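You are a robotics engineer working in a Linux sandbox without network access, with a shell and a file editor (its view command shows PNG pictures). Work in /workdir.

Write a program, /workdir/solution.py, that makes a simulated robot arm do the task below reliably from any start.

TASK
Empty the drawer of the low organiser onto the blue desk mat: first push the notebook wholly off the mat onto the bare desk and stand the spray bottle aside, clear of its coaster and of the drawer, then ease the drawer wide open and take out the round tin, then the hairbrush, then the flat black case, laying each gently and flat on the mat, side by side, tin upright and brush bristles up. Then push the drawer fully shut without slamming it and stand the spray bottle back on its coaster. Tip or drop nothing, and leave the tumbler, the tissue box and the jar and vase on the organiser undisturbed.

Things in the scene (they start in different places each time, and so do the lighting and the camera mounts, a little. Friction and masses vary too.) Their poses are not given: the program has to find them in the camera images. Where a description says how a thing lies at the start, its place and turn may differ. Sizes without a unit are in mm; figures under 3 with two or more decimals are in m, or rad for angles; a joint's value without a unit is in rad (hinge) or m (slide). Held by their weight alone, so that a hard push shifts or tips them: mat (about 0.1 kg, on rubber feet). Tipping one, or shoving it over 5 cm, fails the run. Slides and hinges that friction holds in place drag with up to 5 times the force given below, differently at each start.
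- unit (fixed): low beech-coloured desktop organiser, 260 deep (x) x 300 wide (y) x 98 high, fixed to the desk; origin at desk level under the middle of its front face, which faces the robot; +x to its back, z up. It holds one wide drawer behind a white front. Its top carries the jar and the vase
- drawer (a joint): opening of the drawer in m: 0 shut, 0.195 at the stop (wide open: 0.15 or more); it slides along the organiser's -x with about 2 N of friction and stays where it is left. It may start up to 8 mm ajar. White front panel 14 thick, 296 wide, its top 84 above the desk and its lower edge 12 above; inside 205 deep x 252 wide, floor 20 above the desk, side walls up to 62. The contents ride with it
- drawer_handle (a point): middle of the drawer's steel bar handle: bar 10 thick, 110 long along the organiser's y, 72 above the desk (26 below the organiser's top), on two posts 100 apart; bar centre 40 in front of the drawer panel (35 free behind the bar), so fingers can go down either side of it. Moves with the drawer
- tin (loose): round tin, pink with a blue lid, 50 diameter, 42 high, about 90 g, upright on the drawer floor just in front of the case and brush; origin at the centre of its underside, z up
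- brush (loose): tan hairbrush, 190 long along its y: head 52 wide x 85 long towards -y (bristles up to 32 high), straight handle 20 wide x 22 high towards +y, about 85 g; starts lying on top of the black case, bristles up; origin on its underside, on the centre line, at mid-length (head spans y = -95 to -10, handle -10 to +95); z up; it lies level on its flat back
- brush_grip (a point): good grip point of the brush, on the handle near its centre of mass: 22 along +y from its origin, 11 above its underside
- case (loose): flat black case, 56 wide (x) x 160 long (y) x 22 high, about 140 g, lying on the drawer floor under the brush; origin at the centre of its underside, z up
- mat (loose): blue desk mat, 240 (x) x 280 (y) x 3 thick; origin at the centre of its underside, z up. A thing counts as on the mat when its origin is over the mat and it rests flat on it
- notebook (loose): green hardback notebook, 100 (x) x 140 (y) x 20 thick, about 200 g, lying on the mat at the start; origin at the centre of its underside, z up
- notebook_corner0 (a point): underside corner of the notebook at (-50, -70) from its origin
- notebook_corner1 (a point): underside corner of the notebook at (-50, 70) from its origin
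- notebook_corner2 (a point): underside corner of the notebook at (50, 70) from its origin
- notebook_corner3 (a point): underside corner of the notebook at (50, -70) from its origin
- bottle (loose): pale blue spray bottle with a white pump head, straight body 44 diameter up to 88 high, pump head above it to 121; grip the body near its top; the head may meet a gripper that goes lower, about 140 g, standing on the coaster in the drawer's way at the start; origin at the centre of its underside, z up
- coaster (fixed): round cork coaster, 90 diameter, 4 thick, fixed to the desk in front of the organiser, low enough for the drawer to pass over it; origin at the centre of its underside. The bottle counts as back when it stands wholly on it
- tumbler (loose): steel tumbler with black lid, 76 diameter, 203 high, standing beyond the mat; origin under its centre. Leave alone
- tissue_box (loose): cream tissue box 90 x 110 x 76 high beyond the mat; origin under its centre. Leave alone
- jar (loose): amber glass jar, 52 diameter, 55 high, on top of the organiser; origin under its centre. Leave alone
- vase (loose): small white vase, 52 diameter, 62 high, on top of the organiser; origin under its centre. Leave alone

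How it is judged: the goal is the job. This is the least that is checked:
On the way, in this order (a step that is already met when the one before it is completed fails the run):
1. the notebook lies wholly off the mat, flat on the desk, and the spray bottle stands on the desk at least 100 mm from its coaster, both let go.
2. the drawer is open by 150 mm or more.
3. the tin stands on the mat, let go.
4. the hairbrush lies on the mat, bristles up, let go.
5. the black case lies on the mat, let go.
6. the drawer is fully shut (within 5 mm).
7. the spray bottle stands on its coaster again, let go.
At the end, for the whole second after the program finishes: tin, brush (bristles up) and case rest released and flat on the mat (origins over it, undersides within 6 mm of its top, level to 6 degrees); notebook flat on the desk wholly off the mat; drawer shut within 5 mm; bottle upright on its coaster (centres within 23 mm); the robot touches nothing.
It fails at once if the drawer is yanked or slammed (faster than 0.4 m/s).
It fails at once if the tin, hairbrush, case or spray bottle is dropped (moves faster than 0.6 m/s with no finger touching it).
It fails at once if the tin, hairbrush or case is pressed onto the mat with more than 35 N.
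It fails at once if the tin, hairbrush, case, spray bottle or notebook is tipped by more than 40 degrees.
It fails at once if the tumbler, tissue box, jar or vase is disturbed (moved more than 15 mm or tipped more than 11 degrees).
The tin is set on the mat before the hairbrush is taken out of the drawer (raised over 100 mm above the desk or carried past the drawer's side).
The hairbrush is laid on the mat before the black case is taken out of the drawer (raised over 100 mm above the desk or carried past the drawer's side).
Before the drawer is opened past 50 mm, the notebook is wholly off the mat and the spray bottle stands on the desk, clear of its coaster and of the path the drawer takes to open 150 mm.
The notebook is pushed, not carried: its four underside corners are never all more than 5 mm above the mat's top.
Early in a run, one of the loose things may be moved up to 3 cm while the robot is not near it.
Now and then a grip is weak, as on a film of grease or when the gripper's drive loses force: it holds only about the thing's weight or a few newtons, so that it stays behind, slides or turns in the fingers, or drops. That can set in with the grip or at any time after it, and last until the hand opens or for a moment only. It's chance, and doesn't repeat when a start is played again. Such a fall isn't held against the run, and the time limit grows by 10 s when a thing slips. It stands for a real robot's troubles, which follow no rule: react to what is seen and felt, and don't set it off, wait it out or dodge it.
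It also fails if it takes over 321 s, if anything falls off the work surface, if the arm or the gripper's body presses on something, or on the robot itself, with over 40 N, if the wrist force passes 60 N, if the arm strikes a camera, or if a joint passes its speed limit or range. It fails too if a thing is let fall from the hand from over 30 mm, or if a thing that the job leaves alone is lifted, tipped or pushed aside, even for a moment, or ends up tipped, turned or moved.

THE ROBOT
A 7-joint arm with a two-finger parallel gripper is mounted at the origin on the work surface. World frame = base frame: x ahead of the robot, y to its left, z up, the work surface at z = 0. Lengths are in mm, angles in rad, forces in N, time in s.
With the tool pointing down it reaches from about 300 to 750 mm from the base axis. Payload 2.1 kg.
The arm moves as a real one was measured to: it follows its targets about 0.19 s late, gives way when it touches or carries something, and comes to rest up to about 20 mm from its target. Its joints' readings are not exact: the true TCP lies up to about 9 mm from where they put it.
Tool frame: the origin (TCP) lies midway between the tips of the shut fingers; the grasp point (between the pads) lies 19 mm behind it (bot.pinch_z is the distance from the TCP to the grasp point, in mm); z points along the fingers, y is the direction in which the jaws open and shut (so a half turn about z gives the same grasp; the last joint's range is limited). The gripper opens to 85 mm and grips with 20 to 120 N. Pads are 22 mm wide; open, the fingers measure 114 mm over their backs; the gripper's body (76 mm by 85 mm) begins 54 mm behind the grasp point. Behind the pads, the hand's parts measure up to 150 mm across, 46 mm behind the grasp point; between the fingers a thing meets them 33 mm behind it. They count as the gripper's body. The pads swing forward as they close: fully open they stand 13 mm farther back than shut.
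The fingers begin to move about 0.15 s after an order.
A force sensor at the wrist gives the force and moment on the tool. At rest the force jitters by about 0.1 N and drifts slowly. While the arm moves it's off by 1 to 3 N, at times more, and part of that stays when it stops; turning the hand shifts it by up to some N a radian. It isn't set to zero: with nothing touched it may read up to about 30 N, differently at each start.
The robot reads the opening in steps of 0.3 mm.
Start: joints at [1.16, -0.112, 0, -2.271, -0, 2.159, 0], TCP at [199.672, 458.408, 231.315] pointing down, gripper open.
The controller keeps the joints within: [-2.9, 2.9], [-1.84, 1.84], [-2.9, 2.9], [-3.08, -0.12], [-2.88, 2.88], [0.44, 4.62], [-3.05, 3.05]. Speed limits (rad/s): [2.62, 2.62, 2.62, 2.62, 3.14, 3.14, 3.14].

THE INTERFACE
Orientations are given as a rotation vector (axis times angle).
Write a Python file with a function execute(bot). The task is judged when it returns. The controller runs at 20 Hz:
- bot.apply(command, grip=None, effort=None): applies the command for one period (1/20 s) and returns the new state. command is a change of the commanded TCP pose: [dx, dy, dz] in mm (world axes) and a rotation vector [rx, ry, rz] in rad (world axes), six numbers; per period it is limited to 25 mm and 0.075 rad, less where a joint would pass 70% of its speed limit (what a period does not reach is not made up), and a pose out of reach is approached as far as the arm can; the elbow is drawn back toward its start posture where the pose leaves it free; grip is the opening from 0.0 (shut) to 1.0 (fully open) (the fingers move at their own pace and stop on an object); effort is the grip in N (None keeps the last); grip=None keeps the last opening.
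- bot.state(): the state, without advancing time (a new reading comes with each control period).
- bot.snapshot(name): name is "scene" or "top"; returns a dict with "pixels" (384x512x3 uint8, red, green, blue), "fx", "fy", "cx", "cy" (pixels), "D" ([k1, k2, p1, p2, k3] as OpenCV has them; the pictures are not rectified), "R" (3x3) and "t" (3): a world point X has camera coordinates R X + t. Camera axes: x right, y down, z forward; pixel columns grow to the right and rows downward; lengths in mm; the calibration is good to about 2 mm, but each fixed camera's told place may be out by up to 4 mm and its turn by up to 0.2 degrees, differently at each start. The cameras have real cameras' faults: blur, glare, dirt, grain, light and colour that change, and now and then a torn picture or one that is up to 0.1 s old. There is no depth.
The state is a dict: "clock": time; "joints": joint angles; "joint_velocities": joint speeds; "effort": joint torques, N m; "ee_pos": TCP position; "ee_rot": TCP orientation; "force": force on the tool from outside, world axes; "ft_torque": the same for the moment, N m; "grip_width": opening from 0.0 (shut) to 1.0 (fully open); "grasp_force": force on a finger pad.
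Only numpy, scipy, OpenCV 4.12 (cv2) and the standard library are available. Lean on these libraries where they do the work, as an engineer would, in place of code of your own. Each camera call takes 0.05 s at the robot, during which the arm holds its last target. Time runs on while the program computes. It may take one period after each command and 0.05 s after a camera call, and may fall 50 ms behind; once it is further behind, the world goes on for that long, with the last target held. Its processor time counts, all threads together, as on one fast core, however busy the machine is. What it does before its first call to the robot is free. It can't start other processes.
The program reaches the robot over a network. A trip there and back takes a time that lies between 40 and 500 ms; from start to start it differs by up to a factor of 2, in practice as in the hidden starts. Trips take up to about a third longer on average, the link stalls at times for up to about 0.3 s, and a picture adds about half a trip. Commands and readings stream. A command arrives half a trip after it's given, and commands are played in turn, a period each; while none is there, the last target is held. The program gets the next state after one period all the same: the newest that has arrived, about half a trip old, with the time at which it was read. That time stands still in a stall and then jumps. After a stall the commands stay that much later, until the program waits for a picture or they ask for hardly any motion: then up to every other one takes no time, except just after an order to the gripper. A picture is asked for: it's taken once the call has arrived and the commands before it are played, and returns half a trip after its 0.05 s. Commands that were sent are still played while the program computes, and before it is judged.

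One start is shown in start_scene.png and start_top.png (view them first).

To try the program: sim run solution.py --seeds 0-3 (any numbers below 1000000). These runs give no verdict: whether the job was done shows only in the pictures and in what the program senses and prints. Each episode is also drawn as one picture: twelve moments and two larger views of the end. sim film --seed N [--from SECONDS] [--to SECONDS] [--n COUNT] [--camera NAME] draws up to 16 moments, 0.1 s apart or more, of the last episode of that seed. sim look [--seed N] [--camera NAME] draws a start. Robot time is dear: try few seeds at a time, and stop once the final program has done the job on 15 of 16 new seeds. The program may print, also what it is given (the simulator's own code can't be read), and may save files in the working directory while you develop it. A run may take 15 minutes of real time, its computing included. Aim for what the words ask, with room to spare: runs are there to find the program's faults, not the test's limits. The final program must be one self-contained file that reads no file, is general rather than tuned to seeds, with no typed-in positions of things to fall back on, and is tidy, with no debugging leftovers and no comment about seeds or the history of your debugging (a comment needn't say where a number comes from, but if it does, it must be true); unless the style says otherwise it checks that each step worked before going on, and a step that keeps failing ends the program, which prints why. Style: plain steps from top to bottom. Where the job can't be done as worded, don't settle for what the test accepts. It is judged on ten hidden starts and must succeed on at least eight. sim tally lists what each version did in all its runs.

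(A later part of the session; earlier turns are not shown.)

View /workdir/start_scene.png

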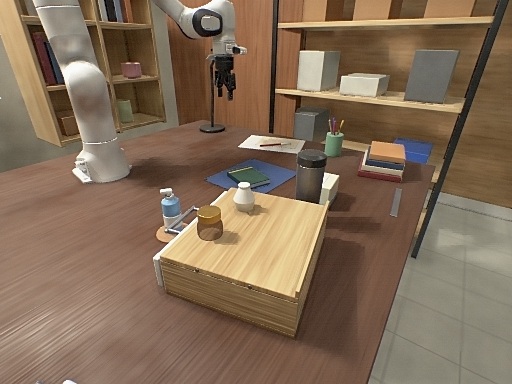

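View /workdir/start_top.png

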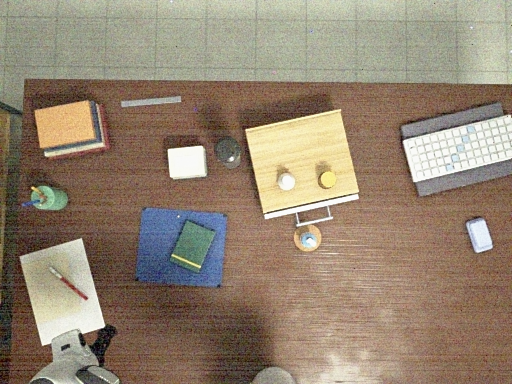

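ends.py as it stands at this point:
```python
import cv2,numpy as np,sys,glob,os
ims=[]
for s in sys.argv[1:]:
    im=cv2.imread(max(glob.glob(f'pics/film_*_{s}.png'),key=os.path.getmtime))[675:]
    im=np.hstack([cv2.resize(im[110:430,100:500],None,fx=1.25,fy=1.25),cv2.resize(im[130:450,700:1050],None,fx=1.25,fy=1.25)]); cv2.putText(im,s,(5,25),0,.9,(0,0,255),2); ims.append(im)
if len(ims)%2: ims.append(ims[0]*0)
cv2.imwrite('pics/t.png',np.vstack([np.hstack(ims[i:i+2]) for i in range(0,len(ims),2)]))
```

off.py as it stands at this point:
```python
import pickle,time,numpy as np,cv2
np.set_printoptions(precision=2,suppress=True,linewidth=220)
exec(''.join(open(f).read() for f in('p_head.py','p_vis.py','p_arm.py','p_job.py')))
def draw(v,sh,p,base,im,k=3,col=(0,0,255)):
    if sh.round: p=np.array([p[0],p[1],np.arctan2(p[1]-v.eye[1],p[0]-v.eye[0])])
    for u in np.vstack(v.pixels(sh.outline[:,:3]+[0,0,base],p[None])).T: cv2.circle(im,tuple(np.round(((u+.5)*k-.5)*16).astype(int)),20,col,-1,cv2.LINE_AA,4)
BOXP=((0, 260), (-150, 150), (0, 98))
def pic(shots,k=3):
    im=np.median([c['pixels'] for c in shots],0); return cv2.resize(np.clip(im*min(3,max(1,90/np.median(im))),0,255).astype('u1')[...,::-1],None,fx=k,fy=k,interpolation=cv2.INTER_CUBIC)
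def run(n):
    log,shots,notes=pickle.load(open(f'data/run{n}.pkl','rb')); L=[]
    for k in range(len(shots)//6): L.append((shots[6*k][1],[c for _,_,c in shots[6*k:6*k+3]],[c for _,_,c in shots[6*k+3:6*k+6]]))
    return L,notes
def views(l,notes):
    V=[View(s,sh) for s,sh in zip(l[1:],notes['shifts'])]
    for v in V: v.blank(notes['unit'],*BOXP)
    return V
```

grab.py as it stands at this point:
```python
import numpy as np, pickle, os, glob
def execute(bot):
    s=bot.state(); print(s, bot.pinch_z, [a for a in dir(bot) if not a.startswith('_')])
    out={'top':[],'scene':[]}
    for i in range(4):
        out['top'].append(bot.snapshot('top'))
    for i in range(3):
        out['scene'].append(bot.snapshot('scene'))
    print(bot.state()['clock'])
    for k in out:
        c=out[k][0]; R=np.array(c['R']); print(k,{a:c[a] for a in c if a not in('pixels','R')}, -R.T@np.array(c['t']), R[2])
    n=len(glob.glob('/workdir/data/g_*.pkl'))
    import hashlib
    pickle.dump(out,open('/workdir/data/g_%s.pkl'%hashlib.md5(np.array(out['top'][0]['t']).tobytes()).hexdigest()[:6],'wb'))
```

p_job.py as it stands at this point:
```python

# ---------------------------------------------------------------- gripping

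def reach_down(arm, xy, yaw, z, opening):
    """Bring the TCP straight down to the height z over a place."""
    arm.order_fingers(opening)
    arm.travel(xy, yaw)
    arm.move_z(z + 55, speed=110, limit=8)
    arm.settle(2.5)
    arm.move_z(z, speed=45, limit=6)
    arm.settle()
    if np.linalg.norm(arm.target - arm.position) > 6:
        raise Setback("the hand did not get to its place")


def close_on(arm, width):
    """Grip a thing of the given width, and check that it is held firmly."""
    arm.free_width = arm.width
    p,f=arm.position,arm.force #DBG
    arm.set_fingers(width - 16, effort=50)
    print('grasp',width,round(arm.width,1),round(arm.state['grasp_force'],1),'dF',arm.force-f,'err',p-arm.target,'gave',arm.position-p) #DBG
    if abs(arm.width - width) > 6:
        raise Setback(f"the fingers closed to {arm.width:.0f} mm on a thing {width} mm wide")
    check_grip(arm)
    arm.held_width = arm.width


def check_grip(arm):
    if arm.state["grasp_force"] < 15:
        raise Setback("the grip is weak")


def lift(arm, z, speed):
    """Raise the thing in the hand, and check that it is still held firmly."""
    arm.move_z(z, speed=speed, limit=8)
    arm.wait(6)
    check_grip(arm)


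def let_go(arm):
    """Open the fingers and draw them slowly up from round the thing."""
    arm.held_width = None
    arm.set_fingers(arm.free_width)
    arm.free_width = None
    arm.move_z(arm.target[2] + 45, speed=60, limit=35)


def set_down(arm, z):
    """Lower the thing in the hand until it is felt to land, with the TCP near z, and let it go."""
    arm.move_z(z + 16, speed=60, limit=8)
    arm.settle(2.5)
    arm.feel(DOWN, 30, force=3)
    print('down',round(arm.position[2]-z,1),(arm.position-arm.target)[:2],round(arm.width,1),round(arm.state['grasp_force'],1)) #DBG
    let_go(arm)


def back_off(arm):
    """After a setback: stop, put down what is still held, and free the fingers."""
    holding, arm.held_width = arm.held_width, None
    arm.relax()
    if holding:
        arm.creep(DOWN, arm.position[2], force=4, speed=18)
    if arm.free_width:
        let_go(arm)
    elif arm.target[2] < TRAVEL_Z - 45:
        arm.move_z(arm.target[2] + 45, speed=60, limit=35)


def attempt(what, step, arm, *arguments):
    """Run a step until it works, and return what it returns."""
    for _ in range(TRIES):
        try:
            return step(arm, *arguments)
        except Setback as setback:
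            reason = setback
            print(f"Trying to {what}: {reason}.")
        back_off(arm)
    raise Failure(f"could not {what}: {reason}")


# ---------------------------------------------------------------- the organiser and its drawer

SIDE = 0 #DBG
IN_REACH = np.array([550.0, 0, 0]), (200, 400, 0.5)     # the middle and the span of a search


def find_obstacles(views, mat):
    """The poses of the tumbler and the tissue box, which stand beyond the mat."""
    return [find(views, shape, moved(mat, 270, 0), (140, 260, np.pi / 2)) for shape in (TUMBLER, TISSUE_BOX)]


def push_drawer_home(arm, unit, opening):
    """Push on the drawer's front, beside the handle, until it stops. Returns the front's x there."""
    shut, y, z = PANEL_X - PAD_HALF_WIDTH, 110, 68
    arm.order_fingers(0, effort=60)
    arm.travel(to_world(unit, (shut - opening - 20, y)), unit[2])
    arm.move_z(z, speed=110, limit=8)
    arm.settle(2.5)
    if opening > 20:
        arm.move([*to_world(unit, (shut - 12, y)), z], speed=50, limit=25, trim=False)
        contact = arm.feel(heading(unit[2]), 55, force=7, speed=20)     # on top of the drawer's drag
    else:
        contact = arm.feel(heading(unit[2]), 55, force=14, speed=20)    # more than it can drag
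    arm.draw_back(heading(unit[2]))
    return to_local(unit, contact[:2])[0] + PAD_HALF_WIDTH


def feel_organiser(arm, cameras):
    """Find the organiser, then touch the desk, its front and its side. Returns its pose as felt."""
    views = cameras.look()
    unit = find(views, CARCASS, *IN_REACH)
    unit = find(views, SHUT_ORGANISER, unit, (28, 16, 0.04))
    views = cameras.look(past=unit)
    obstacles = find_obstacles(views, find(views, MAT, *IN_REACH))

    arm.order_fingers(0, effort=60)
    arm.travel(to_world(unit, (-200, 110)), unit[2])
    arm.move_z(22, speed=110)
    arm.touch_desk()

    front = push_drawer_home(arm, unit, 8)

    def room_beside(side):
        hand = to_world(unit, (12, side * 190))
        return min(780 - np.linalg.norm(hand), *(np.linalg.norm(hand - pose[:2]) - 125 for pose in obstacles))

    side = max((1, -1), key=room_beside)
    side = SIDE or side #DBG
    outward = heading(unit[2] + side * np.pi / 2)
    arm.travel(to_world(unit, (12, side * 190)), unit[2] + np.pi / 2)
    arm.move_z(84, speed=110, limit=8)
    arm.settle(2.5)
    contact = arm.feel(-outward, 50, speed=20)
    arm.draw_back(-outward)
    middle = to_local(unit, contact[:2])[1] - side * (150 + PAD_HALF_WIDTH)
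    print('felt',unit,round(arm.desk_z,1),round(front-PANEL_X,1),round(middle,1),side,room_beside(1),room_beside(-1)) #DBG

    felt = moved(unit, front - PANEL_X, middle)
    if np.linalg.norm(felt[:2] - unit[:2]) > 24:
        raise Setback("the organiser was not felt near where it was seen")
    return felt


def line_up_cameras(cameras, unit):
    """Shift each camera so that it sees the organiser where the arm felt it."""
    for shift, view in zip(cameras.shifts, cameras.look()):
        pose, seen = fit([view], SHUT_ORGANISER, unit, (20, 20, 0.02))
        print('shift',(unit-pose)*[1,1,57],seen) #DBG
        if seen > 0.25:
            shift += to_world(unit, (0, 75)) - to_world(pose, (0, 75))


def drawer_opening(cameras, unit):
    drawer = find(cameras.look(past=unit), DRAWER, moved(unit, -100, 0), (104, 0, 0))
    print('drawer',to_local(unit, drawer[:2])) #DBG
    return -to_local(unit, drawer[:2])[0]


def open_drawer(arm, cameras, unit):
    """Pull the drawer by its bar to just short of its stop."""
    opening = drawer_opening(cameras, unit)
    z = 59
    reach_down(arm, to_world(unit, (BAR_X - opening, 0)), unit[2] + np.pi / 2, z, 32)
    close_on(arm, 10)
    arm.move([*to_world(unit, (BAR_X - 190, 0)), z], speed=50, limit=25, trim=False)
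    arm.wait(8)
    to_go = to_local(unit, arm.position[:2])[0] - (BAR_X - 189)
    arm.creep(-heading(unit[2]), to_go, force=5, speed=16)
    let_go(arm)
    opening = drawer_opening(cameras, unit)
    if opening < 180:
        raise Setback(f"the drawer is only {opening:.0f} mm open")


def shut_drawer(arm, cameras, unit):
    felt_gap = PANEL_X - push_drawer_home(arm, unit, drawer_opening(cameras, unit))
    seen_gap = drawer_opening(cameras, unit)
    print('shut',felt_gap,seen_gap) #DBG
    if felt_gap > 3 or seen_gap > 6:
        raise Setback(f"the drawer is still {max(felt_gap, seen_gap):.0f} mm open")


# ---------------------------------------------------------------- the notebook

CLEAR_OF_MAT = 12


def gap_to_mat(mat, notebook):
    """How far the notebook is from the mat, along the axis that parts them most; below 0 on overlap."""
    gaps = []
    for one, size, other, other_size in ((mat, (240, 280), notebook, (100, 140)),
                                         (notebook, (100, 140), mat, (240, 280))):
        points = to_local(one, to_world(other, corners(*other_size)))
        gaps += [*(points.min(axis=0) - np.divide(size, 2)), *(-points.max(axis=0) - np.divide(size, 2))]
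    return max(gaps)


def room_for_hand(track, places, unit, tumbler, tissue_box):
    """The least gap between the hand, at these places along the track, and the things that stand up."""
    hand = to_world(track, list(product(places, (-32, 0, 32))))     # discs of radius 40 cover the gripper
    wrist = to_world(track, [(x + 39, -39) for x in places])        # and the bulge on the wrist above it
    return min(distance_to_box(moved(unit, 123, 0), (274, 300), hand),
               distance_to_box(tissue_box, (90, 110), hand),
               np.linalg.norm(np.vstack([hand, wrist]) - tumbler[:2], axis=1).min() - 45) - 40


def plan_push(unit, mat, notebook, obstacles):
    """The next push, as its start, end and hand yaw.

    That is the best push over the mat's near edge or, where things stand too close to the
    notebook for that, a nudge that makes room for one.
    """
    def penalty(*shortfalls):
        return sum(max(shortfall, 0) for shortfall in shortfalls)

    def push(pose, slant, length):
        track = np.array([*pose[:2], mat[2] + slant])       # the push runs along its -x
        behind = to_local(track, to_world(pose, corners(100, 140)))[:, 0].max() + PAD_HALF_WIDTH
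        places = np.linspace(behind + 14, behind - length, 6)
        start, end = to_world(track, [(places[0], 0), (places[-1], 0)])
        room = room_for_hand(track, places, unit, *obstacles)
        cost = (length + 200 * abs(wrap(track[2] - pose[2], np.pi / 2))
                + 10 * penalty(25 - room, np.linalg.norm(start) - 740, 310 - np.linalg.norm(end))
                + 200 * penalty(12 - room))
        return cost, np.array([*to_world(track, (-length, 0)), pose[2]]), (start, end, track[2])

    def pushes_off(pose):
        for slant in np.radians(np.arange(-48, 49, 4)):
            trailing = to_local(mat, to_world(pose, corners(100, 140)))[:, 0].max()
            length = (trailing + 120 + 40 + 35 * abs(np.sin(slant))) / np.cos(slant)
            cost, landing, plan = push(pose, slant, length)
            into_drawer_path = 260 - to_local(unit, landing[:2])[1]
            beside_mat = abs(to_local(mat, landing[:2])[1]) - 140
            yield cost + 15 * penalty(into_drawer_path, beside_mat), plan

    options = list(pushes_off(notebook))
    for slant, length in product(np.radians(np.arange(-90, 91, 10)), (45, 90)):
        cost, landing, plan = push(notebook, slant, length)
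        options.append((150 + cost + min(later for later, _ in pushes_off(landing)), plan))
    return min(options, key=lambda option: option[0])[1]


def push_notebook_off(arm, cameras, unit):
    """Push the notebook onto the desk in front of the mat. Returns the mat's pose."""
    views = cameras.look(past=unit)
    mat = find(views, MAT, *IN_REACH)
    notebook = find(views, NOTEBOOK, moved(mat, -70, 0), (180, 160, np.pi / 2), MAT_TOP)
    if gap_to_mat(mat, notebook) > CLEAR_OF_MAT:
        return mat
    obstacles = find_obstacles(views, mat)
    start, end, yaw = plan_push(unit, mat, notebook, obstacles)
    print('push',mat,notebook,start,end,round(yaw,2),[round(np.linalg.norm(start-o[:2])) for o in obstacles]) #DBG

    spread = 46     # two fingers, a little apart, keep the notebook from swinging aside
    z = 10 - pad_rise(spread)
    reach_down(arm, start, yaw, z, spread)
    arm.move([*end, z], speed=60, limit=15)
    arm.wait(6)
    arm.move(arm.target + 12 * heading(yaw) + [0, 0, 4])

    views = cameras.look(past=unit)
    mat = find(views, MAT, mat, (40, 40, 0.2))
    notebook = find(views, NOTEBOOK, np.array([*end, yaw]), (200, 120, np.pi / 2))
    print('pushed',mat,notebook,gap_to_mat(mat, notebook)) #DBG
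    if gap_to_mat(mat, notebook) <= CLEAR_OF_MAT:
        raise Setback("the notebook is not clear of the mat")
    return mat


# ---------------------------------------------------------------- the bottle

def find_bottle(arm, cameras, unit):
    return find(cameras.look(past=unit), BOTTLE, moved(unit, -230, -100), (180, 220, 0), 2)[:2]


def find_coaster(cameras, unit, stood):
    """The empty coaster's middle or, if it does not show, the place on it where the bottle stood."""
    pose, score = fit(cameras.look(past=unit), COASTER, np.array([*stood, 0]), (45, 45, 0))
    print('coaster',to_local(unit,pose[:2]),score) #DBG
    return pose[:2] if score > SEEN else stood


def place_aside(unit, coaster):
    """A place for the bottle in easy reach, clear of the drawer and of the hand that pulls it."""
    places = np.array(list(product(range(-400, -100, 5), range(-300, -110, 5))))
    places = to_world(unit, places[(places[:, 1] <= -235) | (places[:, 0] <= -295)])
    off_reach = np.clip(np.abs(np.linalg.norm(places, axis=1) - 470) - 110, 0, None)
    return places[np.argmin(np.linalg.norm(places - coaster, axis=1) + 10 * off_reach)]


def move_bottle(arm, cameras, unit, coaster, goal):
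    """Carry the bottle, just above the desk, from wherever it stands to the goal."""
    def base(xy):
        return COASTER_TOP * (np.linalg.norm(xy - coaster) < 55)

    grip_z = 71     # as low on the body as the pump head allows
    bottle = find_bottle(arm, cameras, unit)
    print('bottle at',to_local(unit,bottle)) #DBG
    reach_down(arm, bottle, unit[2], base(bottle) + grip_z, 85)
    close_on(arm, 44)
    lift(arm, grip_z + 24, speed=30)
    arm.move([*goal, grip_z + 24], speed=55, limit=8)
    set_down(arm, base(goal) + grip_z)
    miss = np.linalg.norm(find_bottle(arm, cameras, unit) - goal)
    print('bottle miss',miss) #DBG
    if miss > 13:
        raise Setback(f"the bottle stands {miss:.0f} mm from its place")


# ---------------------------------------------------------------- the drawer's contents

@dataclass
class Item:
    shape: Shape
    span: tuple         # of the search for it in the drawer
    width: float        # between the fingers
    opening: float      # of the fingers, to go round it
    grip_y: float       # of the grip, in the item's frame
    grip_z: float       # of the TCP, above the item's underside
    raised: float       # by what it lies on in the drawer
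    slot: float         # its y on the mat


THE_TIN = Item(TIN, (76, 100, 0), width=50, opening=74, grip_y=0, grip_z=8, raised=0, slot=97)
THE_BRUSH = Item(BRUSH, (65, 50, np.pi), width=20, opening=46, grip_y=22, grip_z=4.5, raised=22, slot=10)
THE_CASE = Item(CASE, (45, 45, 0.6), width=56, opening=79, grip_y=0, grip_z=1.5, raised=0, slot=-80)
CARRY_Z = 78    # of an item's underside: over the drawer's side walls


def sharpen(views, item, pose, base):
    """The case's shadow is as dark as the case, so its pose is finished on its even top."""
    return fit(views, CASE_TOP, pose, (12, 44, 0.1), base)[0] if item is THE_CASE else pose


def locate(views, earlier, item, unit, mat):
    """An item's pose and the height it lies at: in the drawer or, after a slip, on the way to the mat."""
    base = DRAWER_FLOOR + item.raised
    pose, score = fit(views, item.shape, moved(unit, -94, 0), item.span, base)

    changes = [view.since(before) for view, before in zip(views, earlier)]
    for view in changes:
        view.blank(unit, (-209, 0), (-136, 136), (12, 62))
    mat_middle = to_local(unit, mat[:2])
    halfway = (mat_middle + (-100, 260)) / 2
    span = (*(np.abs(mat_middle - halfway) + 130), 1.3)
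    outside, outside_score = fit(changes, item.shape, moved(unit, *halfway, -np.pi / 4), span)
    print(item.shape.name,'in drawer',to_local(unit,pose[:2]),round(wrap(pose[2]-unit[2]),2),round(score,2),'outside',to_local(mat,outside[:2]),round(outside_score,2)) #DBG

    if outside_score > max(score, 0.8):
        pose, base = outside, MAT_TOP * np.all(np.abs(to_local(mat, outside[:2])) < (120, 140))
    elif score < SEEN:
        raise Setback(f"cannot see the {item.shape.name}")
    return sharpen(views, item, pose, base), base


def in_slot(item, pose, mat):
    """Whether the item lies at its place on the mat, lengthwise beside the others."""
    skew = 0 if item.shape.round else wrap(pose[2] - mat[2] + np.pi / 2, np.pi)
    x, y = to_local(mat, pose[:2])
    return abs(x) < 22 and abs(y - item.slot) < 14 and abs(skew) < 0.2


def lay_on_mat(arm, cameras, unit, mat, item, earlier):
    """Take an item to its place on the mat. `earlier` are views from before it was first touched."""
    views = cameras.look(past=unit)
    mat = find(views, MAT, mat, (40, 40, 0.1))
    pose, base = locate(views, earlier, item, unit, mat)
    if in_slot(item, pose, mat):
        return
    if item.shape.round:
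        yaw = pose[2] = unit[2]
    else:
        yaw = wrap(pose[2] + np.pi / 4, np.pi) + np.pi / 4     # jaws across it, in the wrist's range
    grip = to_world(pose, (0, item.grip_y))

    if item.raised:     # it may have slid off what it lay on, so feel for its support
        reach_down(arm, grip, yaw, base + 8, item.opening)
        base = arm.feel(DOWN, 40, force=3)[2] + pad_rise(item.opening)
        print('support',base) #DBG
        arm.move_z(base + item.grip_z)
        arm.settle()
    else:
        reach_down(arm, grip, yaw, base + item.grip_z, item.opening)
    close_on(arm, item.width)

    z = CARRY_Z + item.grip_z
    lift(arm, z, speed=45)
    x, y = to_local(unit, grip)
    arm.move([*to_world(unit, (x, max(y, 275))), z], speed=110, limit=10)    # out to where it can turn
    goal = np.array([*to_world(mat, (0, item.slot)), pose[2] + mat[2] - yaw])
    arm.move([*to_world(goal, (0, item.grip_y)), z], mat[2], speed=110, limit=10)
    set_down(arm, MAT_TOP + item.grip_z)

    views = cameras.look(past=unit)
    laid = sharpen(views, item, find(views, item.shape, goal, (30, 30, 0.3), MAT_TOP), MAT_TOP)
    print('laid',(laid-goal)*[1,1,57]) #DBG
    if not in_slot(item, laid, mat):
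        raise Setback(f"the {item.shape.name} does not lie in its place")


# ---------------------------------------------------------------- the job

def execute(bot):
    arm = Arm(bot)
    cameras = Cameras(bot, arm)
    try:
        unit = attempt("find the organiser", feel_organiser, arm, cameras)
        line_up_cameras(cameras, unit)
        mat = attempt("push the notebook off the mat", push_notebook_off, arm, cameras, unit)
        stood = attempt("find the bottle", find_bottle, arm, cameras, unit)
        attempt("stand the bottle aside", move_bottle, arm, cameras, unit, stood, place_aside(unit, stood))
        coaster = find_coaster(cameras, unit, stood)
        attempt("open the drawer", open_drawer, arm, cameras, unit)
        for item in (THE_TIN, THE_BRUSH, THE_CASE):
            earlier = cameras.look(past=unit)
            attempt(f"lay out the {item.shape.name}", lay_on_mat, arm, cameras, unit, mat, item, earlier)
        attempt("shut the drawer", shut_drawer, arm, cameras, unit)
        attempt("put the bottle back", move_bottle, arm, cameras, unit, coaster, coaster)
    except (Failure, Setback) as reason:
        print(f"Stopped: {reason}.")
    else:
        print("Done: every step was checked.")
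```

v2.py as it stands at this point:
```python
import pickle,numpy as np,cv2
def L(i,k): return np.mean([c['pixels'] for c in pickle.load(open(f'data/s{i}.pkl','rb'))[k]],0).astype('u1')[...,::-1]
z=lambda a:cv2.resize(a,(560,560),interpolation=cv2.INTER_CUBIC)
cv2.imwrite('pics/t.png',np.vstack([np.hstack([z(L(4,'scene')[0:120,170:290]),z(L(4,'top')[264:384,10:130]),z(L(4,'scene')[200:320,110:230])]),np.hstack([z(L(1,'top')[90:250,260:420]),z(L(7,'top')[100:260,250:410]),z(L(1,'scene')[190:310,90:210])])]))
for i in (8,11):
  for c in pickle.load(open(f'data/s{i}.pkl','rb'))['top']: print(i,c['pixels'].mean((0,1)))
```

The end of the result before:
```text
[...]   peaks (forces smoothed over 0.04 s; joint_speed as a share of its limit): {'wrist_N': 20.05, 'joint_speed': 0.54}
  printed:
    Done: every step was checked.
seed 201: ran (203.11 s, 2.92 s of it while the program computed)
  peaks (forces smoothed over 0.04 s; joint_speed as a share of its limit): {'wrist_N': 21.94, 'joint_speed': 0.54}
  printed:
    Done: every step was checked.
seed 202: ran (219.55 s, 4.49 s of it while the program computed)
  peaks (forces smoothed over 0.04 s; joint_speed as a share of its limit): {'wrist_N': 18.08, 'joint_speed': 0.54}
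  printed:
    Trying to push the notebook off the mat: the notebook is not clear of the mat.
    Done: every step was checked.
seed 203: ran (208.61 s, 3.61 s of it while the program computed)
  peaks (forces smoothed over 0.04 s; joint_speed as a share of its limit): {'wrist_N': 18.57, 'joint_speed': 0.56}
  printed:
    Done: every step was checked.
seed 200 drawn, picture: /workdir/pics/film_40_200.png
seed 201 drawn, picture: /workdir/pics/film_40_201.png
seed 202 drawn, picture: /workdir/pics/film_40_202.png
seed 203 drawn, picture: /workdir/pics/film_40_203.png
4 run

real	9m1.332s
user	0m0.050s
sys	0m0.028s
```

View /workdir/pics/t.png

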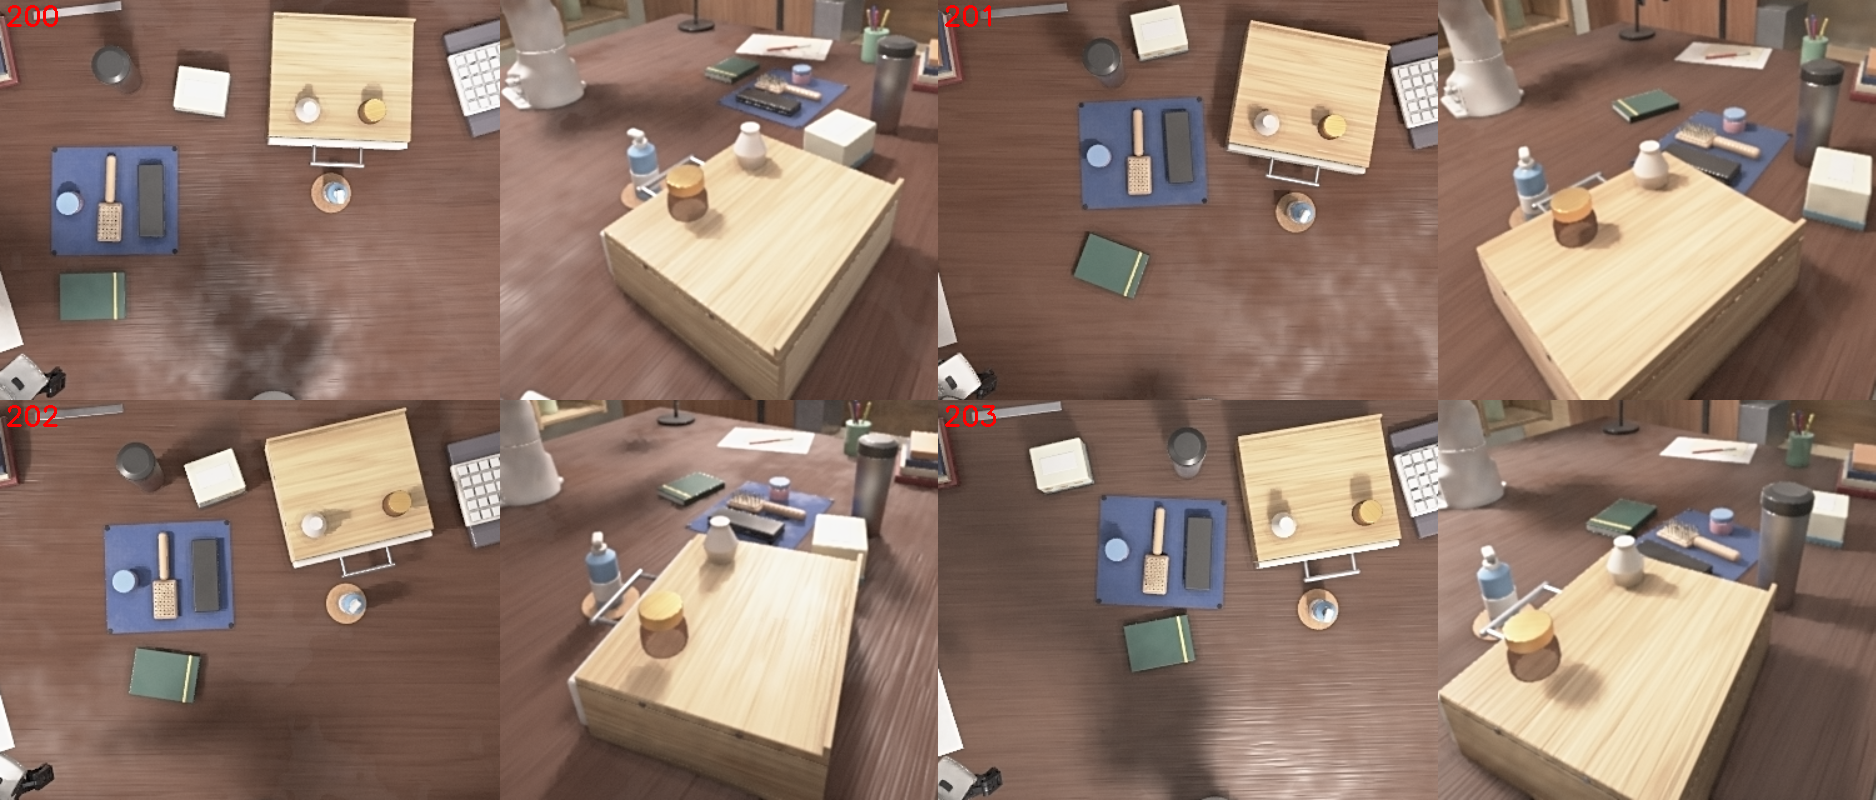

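```bash
cd /workdir; sim run solution.py --seeds 204-207; python3 ends.py 204 205 206 207
```

View /workdir/pics/t.png

```text
seed 204: ran (211.1 s, 3.88 s of it while the program computed)
  peaks (forces smoothed over 0.04 s; joint_speed as a share of its limit): {'wrist_N': 18.74, 'joint_speed': 0.56}
  printed:
    Trying to push the notebook off the mat: the notebook is not clear of the mat.
    Done: every step was checked.
seed 205: ran (207.91 s, 3.67 s of it while the program computed)
  peaks (forces smoothed over 0.04 s; joint_speed as a share of its limit): {'wrist_N': 17.64, 'joint_speed': 0.57}
  printed:
    Done: every step was checked.
seed 206: ran (204.42 s, 4.06 s of it while the program computed)
  peaks (forces smoothed over 0.04 s; joint_speed as a share of its limit): {'wrist_N': 20.31, 'joint_speed': 0.62}
  printed:
    Done: every step was checked.
seed 207: ran (212.39 s, 3.48 s of it while the program computed)
  peaks (forces smoothed over 0.04 s; joint_speed as a share of its limit): {'wrist_N': 19.64, 'joint_speed': 0.55}
  printed:
    Trying to find the organiser: cannot see the tumbler.
    Done: every step was checked.
seed 204 drawn, picture: /workdir/pics/film_44_204.png
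seed 205 drawn, picture: /workdir/pics/film_44_205.png
seed 206 drawn, picture: /workdir/pics/film_44_206.png
seed 207 drawn, picture: /workdir/pics/film_44_207.png
4 run
```

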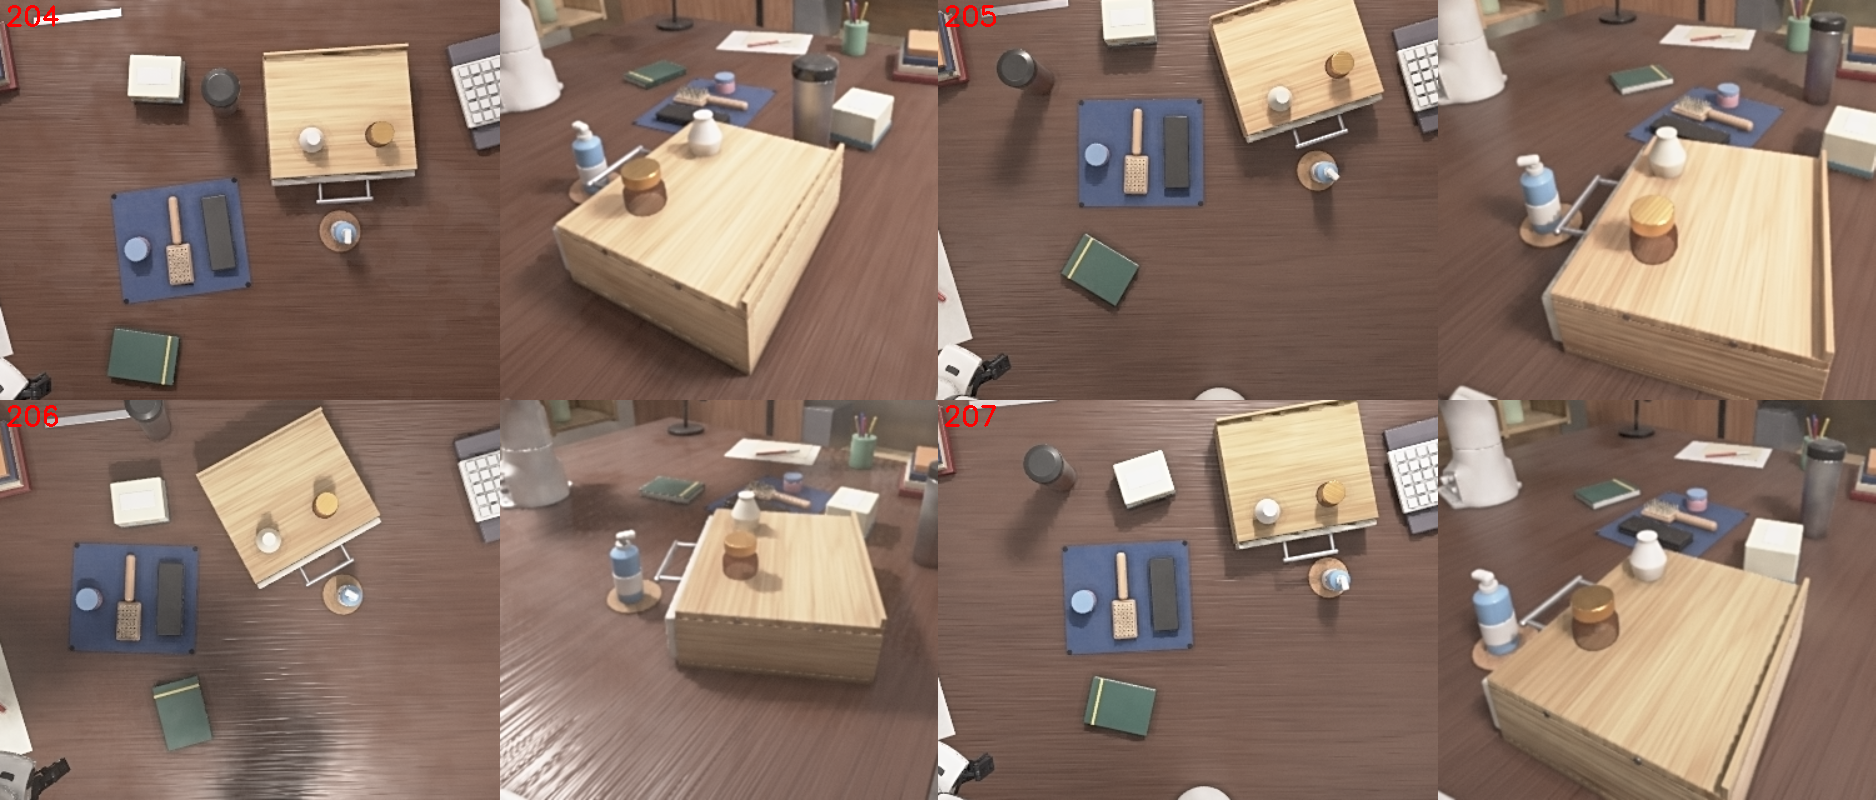

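```bash
cd /workdir; cat > grab.py <<'E'
import numpy as np, pickle, hashlib
def execute(bot):
    out={k:[bot.snapshot(k) for _ in range(3)] for k in ('top','scene')}
    k=hashlib.md5(np.array(out['top'][0]['t']).tobytes()).hexdigest()[:6]
    pickle.dump(out,open('/workdir/data/g_%s.pkl'%k,'wb')); print('REC',k)
E
sim run grab.py --seeds 206,207,300-329 | awk '/^seed [0-9]+:/{s=$2;sub(":","",s)} /REC/{system("mv data/g_"$2".pkl data/s"s".pkl")}'
python3 - <<'E'
s=open('p_job.py').read()
s=s.replace("(200, 400, 0.5)","(240, 400, 0.75)").replace("moved(mat, 270, 0), (140, 260, np.pi / 2)","moved(mat, 320, 0), (190, 280, np.pi / 2)")
open('p_job.py','w').write(s)
E
cat > t8.py <<'E'
from off import *
from multiprocessing import Pool
def one(i):
    d=pickle.load(open(f'data/s{i}.pkl','rb')); V=[View(d['top'][:3],(0,0)),View(d['scene'],(0,0))]
    u,s0=fit(V,CARCASS,*IN_REACH); u,s1=fit(V,SHUT_ORGANISER,u,(28,16,.04)); r=[fit([v],SHUT_ORGANISER,u,(20,20,.02)) for v in V]
    for v in V: v.blank(u,*BOXP)
    m,a=fit(V,MAT,*IN_REACH); n,b=fit(V,NOTEBOOK,moved(m,-70,0),(180,160,np.pi/2),3); o=[fit(V,sh,moved(m,320,0),(190,280,np.pi/2)) for sh in (TUMBLER,TISSUE_BOX)]
    bo,f=fit(V,BOTTLE,moved(u,-230,-100),(180,220,0),2)
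    im=pic(d['top'][:3],2)
    for sh,p,z in((SHUT_ORGANISER,u,0),(MAT,m,0),(NOTEBOOK,n,3),(TUMBLER,o[0][0],0),(TISSUE_BOX,o[1][0],0),(BOTTLE,bo,2)): draw(V[0],sh,p,z,im,2)
    im=cv2.resize(im[130:640,200:880],None,fx=.55,fy=.55,interpolation=cv2.INTER_AREA); cv2.putText(im,str(i),(5,20),0,.7,(0,255,0),2)
    return ' '.join(map(str,(i,u.round(2),m.round(2),'sc',np.array([s0,s1,r[0][1],r[1][1],a,b,o[0][1],o[1][1],f]),(r[0][0]-r[1][0])[:2].round(),'tum',to_local(m,o[0][0][:2]).round(),'box',to_local(m,o[1][0][:2]).round(),'bo',to_local(u,bo[:2]).round()))),im
R=Pool(4).map(one,[206,207,*range(300,330),8,9,11])
for t,_ in R: print(t)
cv2.imwrite('pics/t.png',np.vstack([np.hstack([im for _,im in R[k:k+5]]) for k in range(0,35,5)]))
E
OMP_NUM_THREADS=1 python3 t8.py
```

View /workdir/pics/t.png

```text
206 [609.06 -86.31   0.48] [517.79 319.63  -0.05] sc [1.08 1.05 0.88 0.47 1.15 1.07 0.95 1.4  1.4 ] [5. 4.] tum [385. -43.] box [210. -15.] bo [-116.  -13.]
207 [ 622.82 -218.87    0.16] [482.9  166.35   0.05] sc [0.72 0.86 0.81 0.72 1.3  1.29 1.03 1.41 1.36] [ 7. -1.] tum [272. 129.] box [258. -54.] bo [-114.  -46.]
300 [ 600.25 -236.2     0.03] [548.56 121.44  -0.12] sc [1.02 1.02 0.9  0.5  1.24 1.21 1.03 1.35 1.37] [ 2. -1.] tum [189.  25.] box [208. 160.] bo [-117.  -53.]
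301 [ 628.95 -231.82    0.26] [604.66 149.07  -0.03] sc [1.12 0.95 0.88 0.66 1.18 1.3  0.9  1.41 1.25] [  2. -10.] tum [178. 106.] box [267. -32.] bo [-116.  -26.]
302 [602.56 -86.19   0.33] [485.27 256.04   0.07] sc [0.93 1.05 0.88 0.73 1.21 1.19 0.92 1.4  1.41] [ 3. -3.] tum [227. -18.] box [399. -49.] bo [-108.   47.]
303 [ 597.06 -170.98    0.17] [513.23 314.93   0.09] sc [0.96 1.   0.87 0.59 1.27 1.28 1.01 1.12 1.41] [6. 0.] tum [ 213. -220.] box [206. -51.] bo [-115.   51.]
304 [ 563.76 -198.66   -0.06] [517.31 145.    -0.04] sc [1.05 1.06 0.91 0.64 1.25 1.29 1.09 1.21 1.4 ] [3. 5.] tum [249. -66.] box [259.  83.] bo [-119.  -27.]
305 [ 581.61 -244.59    0.26] [583.23 242.89   0.07] sc [1.07 1.07 0.9  0.8  1.41 1.34 0.98 1.35 1.38] [4. 0.] tum [193.  12.] box [ 211. -136.] bo [-113.  -50.]
306 [ 634.78 -211.71    0.26] [555.08 117.86   0.1 ] sc [0.99 0.87 0.86 0.66 1.22 1.19 1.   1.24 1.32] [7. 7.] tum [231. 136.] box [204.  11.] bo [-122.  -41.]
307 [ 646.36 -118.58    0.3 ] [463.13 213.41   0.04] sc [1.03 0.94 0.89 0.8  1.27 1.21 1.09 1.25 1.4 ] [6. 4.] tum [288.  -4.] box [432.  16.] bo [-120.   42.]
308 [ 582.83 -150.38    0.23] [520.42 217.58  -0.11] sc [1.09 1.17 0.88 0.83 1.17 1.25 0.91 1.26 1.38] [-2.  6.] tum [206. -33.] box [235.  94.] bo [-114.   34.]
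309 [ 613.65 -168.23    0.09] [557.06 235.04   0.09] sc [1.15 0.94 0.9  0.85 1.24 1.32 1.12 1.05 1.41] [ 6. -8.] tum [ 221. -108.] box [208.  45.] bo [-122.  -11.]
310 [ 660.51 -162.24    0.42] [491.54 249.32  -0.04] sc [1.02 0.9  0.88 0.83 1.29 1.24 0.98 1.27 1.41] [ 8. -1.] tum [274.  55.] box [ 229. -110.] bo [-125.  -11.]
311 [ 601.09 -211.12   -0.04] [570.43 265.96   0.04] sc [1.04 0.96 0.89 0.64 1.4  1.3  1.07 1.41 1.41] [ 6. -2.] tum [183.  -6.] box [ 209. -132.] bo [-114.   23.]
312 [ 545.34 -161.48   -0.22] [534.09 220.08   0.05] sc [0.97 0.96 0.9  0.42 1.21 1.22 1.02 1.41 1.39] [-4. -6.] tum [206.   1.] box [ 252. -156.] bo [-112.   42.]
313 [ 554.16 -199.52    0.17] [575.88 158.36  -0.03] sc [1.17 0.96 0.89 0.65 1.14 1.33 1.04 1.2  1.41] [3. 5.] tum [189. -31.] box [213. 130.] bo [-106.   32.]
314 [ 655.43 -155.11    0.14] [541.2  180.71   0.07] sc [0.84 1.03 0.88 0.54 1.26 1.4  1.19 1.33 1.38] [-0.  0.] tum [208.  45.] box [231. -82.] bo [-109.   27.]
315 [ 652.73 -197.61   -0.11] [610.15 126.81  -0.15] sc [1.05 0.74 0.68 0.61 1.15 1.22 0.68 1.17 1.32] [-7. -5.] tum [209. -94.] box [274.  74.] bo [-101.  -16.]
316 [ 642.42 -209.01    0.31] [485.35 313.84  -0.06] sc [1.06 1.23 0.9  0.83 1.36 1.15 1.03 1.1  1.35] [-2.  1.] tum [ 274. -187.] box [283. -37.] bo [-118.   -2.]
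317 [ 580.61 -137.22   -0.15] [533.82 218.37   0.02] sc [0.87 0.96 0.88 0.43 1.24 1.01 0.86 1.05 1.34] [-3.  1.] tum [ 258. -128.] box [265.  76.] bo [-121.  -38.]
318 [ 682.09 -105.85    0.35] [524.05 249.71  -0.01] sc [0.95 1.17 0.88 0.77 1.27 1.32 0.98 1.1  1.4 ] [-2. -0.] tum [247. -94.] box [258.  66.] bo [-124.   29.]
319 [566.96 -74.62  -0.06] [489.99 299.32  -0.15] sc [0.98 1.   0.88 0.56 1.24 1.21 0.89 1.07 1.38] [2. 1.] tum [ 295. -122.] box [230.  -5.] bo [-116.  -15.]
320 [ 554.64 -180.45    0.35] [481.31 296.6   -0.07] sc [1.01 0.92 0.88 0.49 1.22 1.27 1.11 1.18 1.39] [12. -1.] tum [287. -29.] box [ 217. -141.] bo [-126.   39.]
321 [ 581.95 -239.93    0.14] [564.48 210.44   0.1 ] sc [0.76 0.97 0.88 0.47 1.36 1.33 1.   1.06 1.39] [7. 3.] tum [182. -98.] box [203.  34.] bo [-110.   37.]
322 [662.62 -74.76   0.2 ] [423.97 277.29   0.08] sc [0.99 0.89 0.88 0.64 1.32 1.17 1.02 1.41 1.39] [ 8. -5.] tum [213. -68.] box [331. -71.] bo [-109.   39.]
323 [ 555.41 -218.73    0.04] [630.93 195.64   0.02] sc [1.05 0.93 0.88 0.66 1.25 1.37 1.24 1.13 1.4 ] [ 5. -5.] tum [ 224. -124.] box [234.  40.] bo [-99.  -4.]
324 [ 627.79 -154.86    0.  ] [564.18 181.7   -0.1 ] sc [0.84 0.87 0.87 0.49 1.21 1.23 0.99 1.4  1.41] [14. -3.] tum [212. 130.] box [244.  -1.] bo [-102.  -22.]
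325 [ 656.57 -199.12    0.21] [456.33 107.04   0.11] sc [1.18 1.06 0.9  0.84 1.31 1.34 1.02 1.41 1.4 ] [-0. -7.] tum [301. 158.] box [305. -22.] bo [-113.   14.]
326 [ 566.03 -254.66    0.18] [592.99 125.19   0.1 ] sc [1.   0.96 0.9  0.75 1.2  1.37 1.09 1.07 1.4 ] [ 4. -0.] tum [214.  -6.] box [199. 149.] bo [-120.   54.]
327 [552.49 -98.27   0.36] [434.35 291.19  -0.11] sc [1.01 0.94 0.87 0.71 1.19 1.12 1.08 1.33 1.37] [-4. -7.] tum [402. -13.] box [295.  -1.] bo [-104.    6.]
328 [ 591.15 -140.35    0.06] [457.75 238.11   0.05] sc [1.12 1.06 0.89 0.6  1.2  1.14 0.93 1.23 1.41] [-2. -2.] tum [323.  18.] box [ 274. -139.] bo [-112.   15.]
329 [ 555.19 -222.42    0.42] [489.59 263.16  -0.06] sc [0.93 0.92 0.87 0.74 1.31 1.24 1.03 1.34 1.26] [ 2. -9.] tum [231.  54.] box [ 238. -135.] bo [-122.   -3.]
8 [ 626.48 -163.14    0.  ] [399.71 211.25  -0.02] sc [0.93 0.94 0.86 0.55 1.31 1.3  0.94 1.04 1.35] [-5. -0.] tum [329. -62.] box [334.  96.] bo [-115.   13.]
9 [ 676.05 -170.57    0.12] [592.63 202.86  -0.09] sc [0.95 0.81 0.76 0.62 1.18 1.19 1.02 1.41 1.36] [13. -2.] tum [179.  37.] box [205. -76.] bo [-105.  -22.]
11 [ 607.92 -212.53    0.19] [511.89 115.68   0.05] sc [0.88 0.93 0.42 0.84 1.24 1.27 0.96 1.28 1.37] [-1.  0.] tum [210. 155.] box [274.  -1.] bo [-117.   38.]
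```

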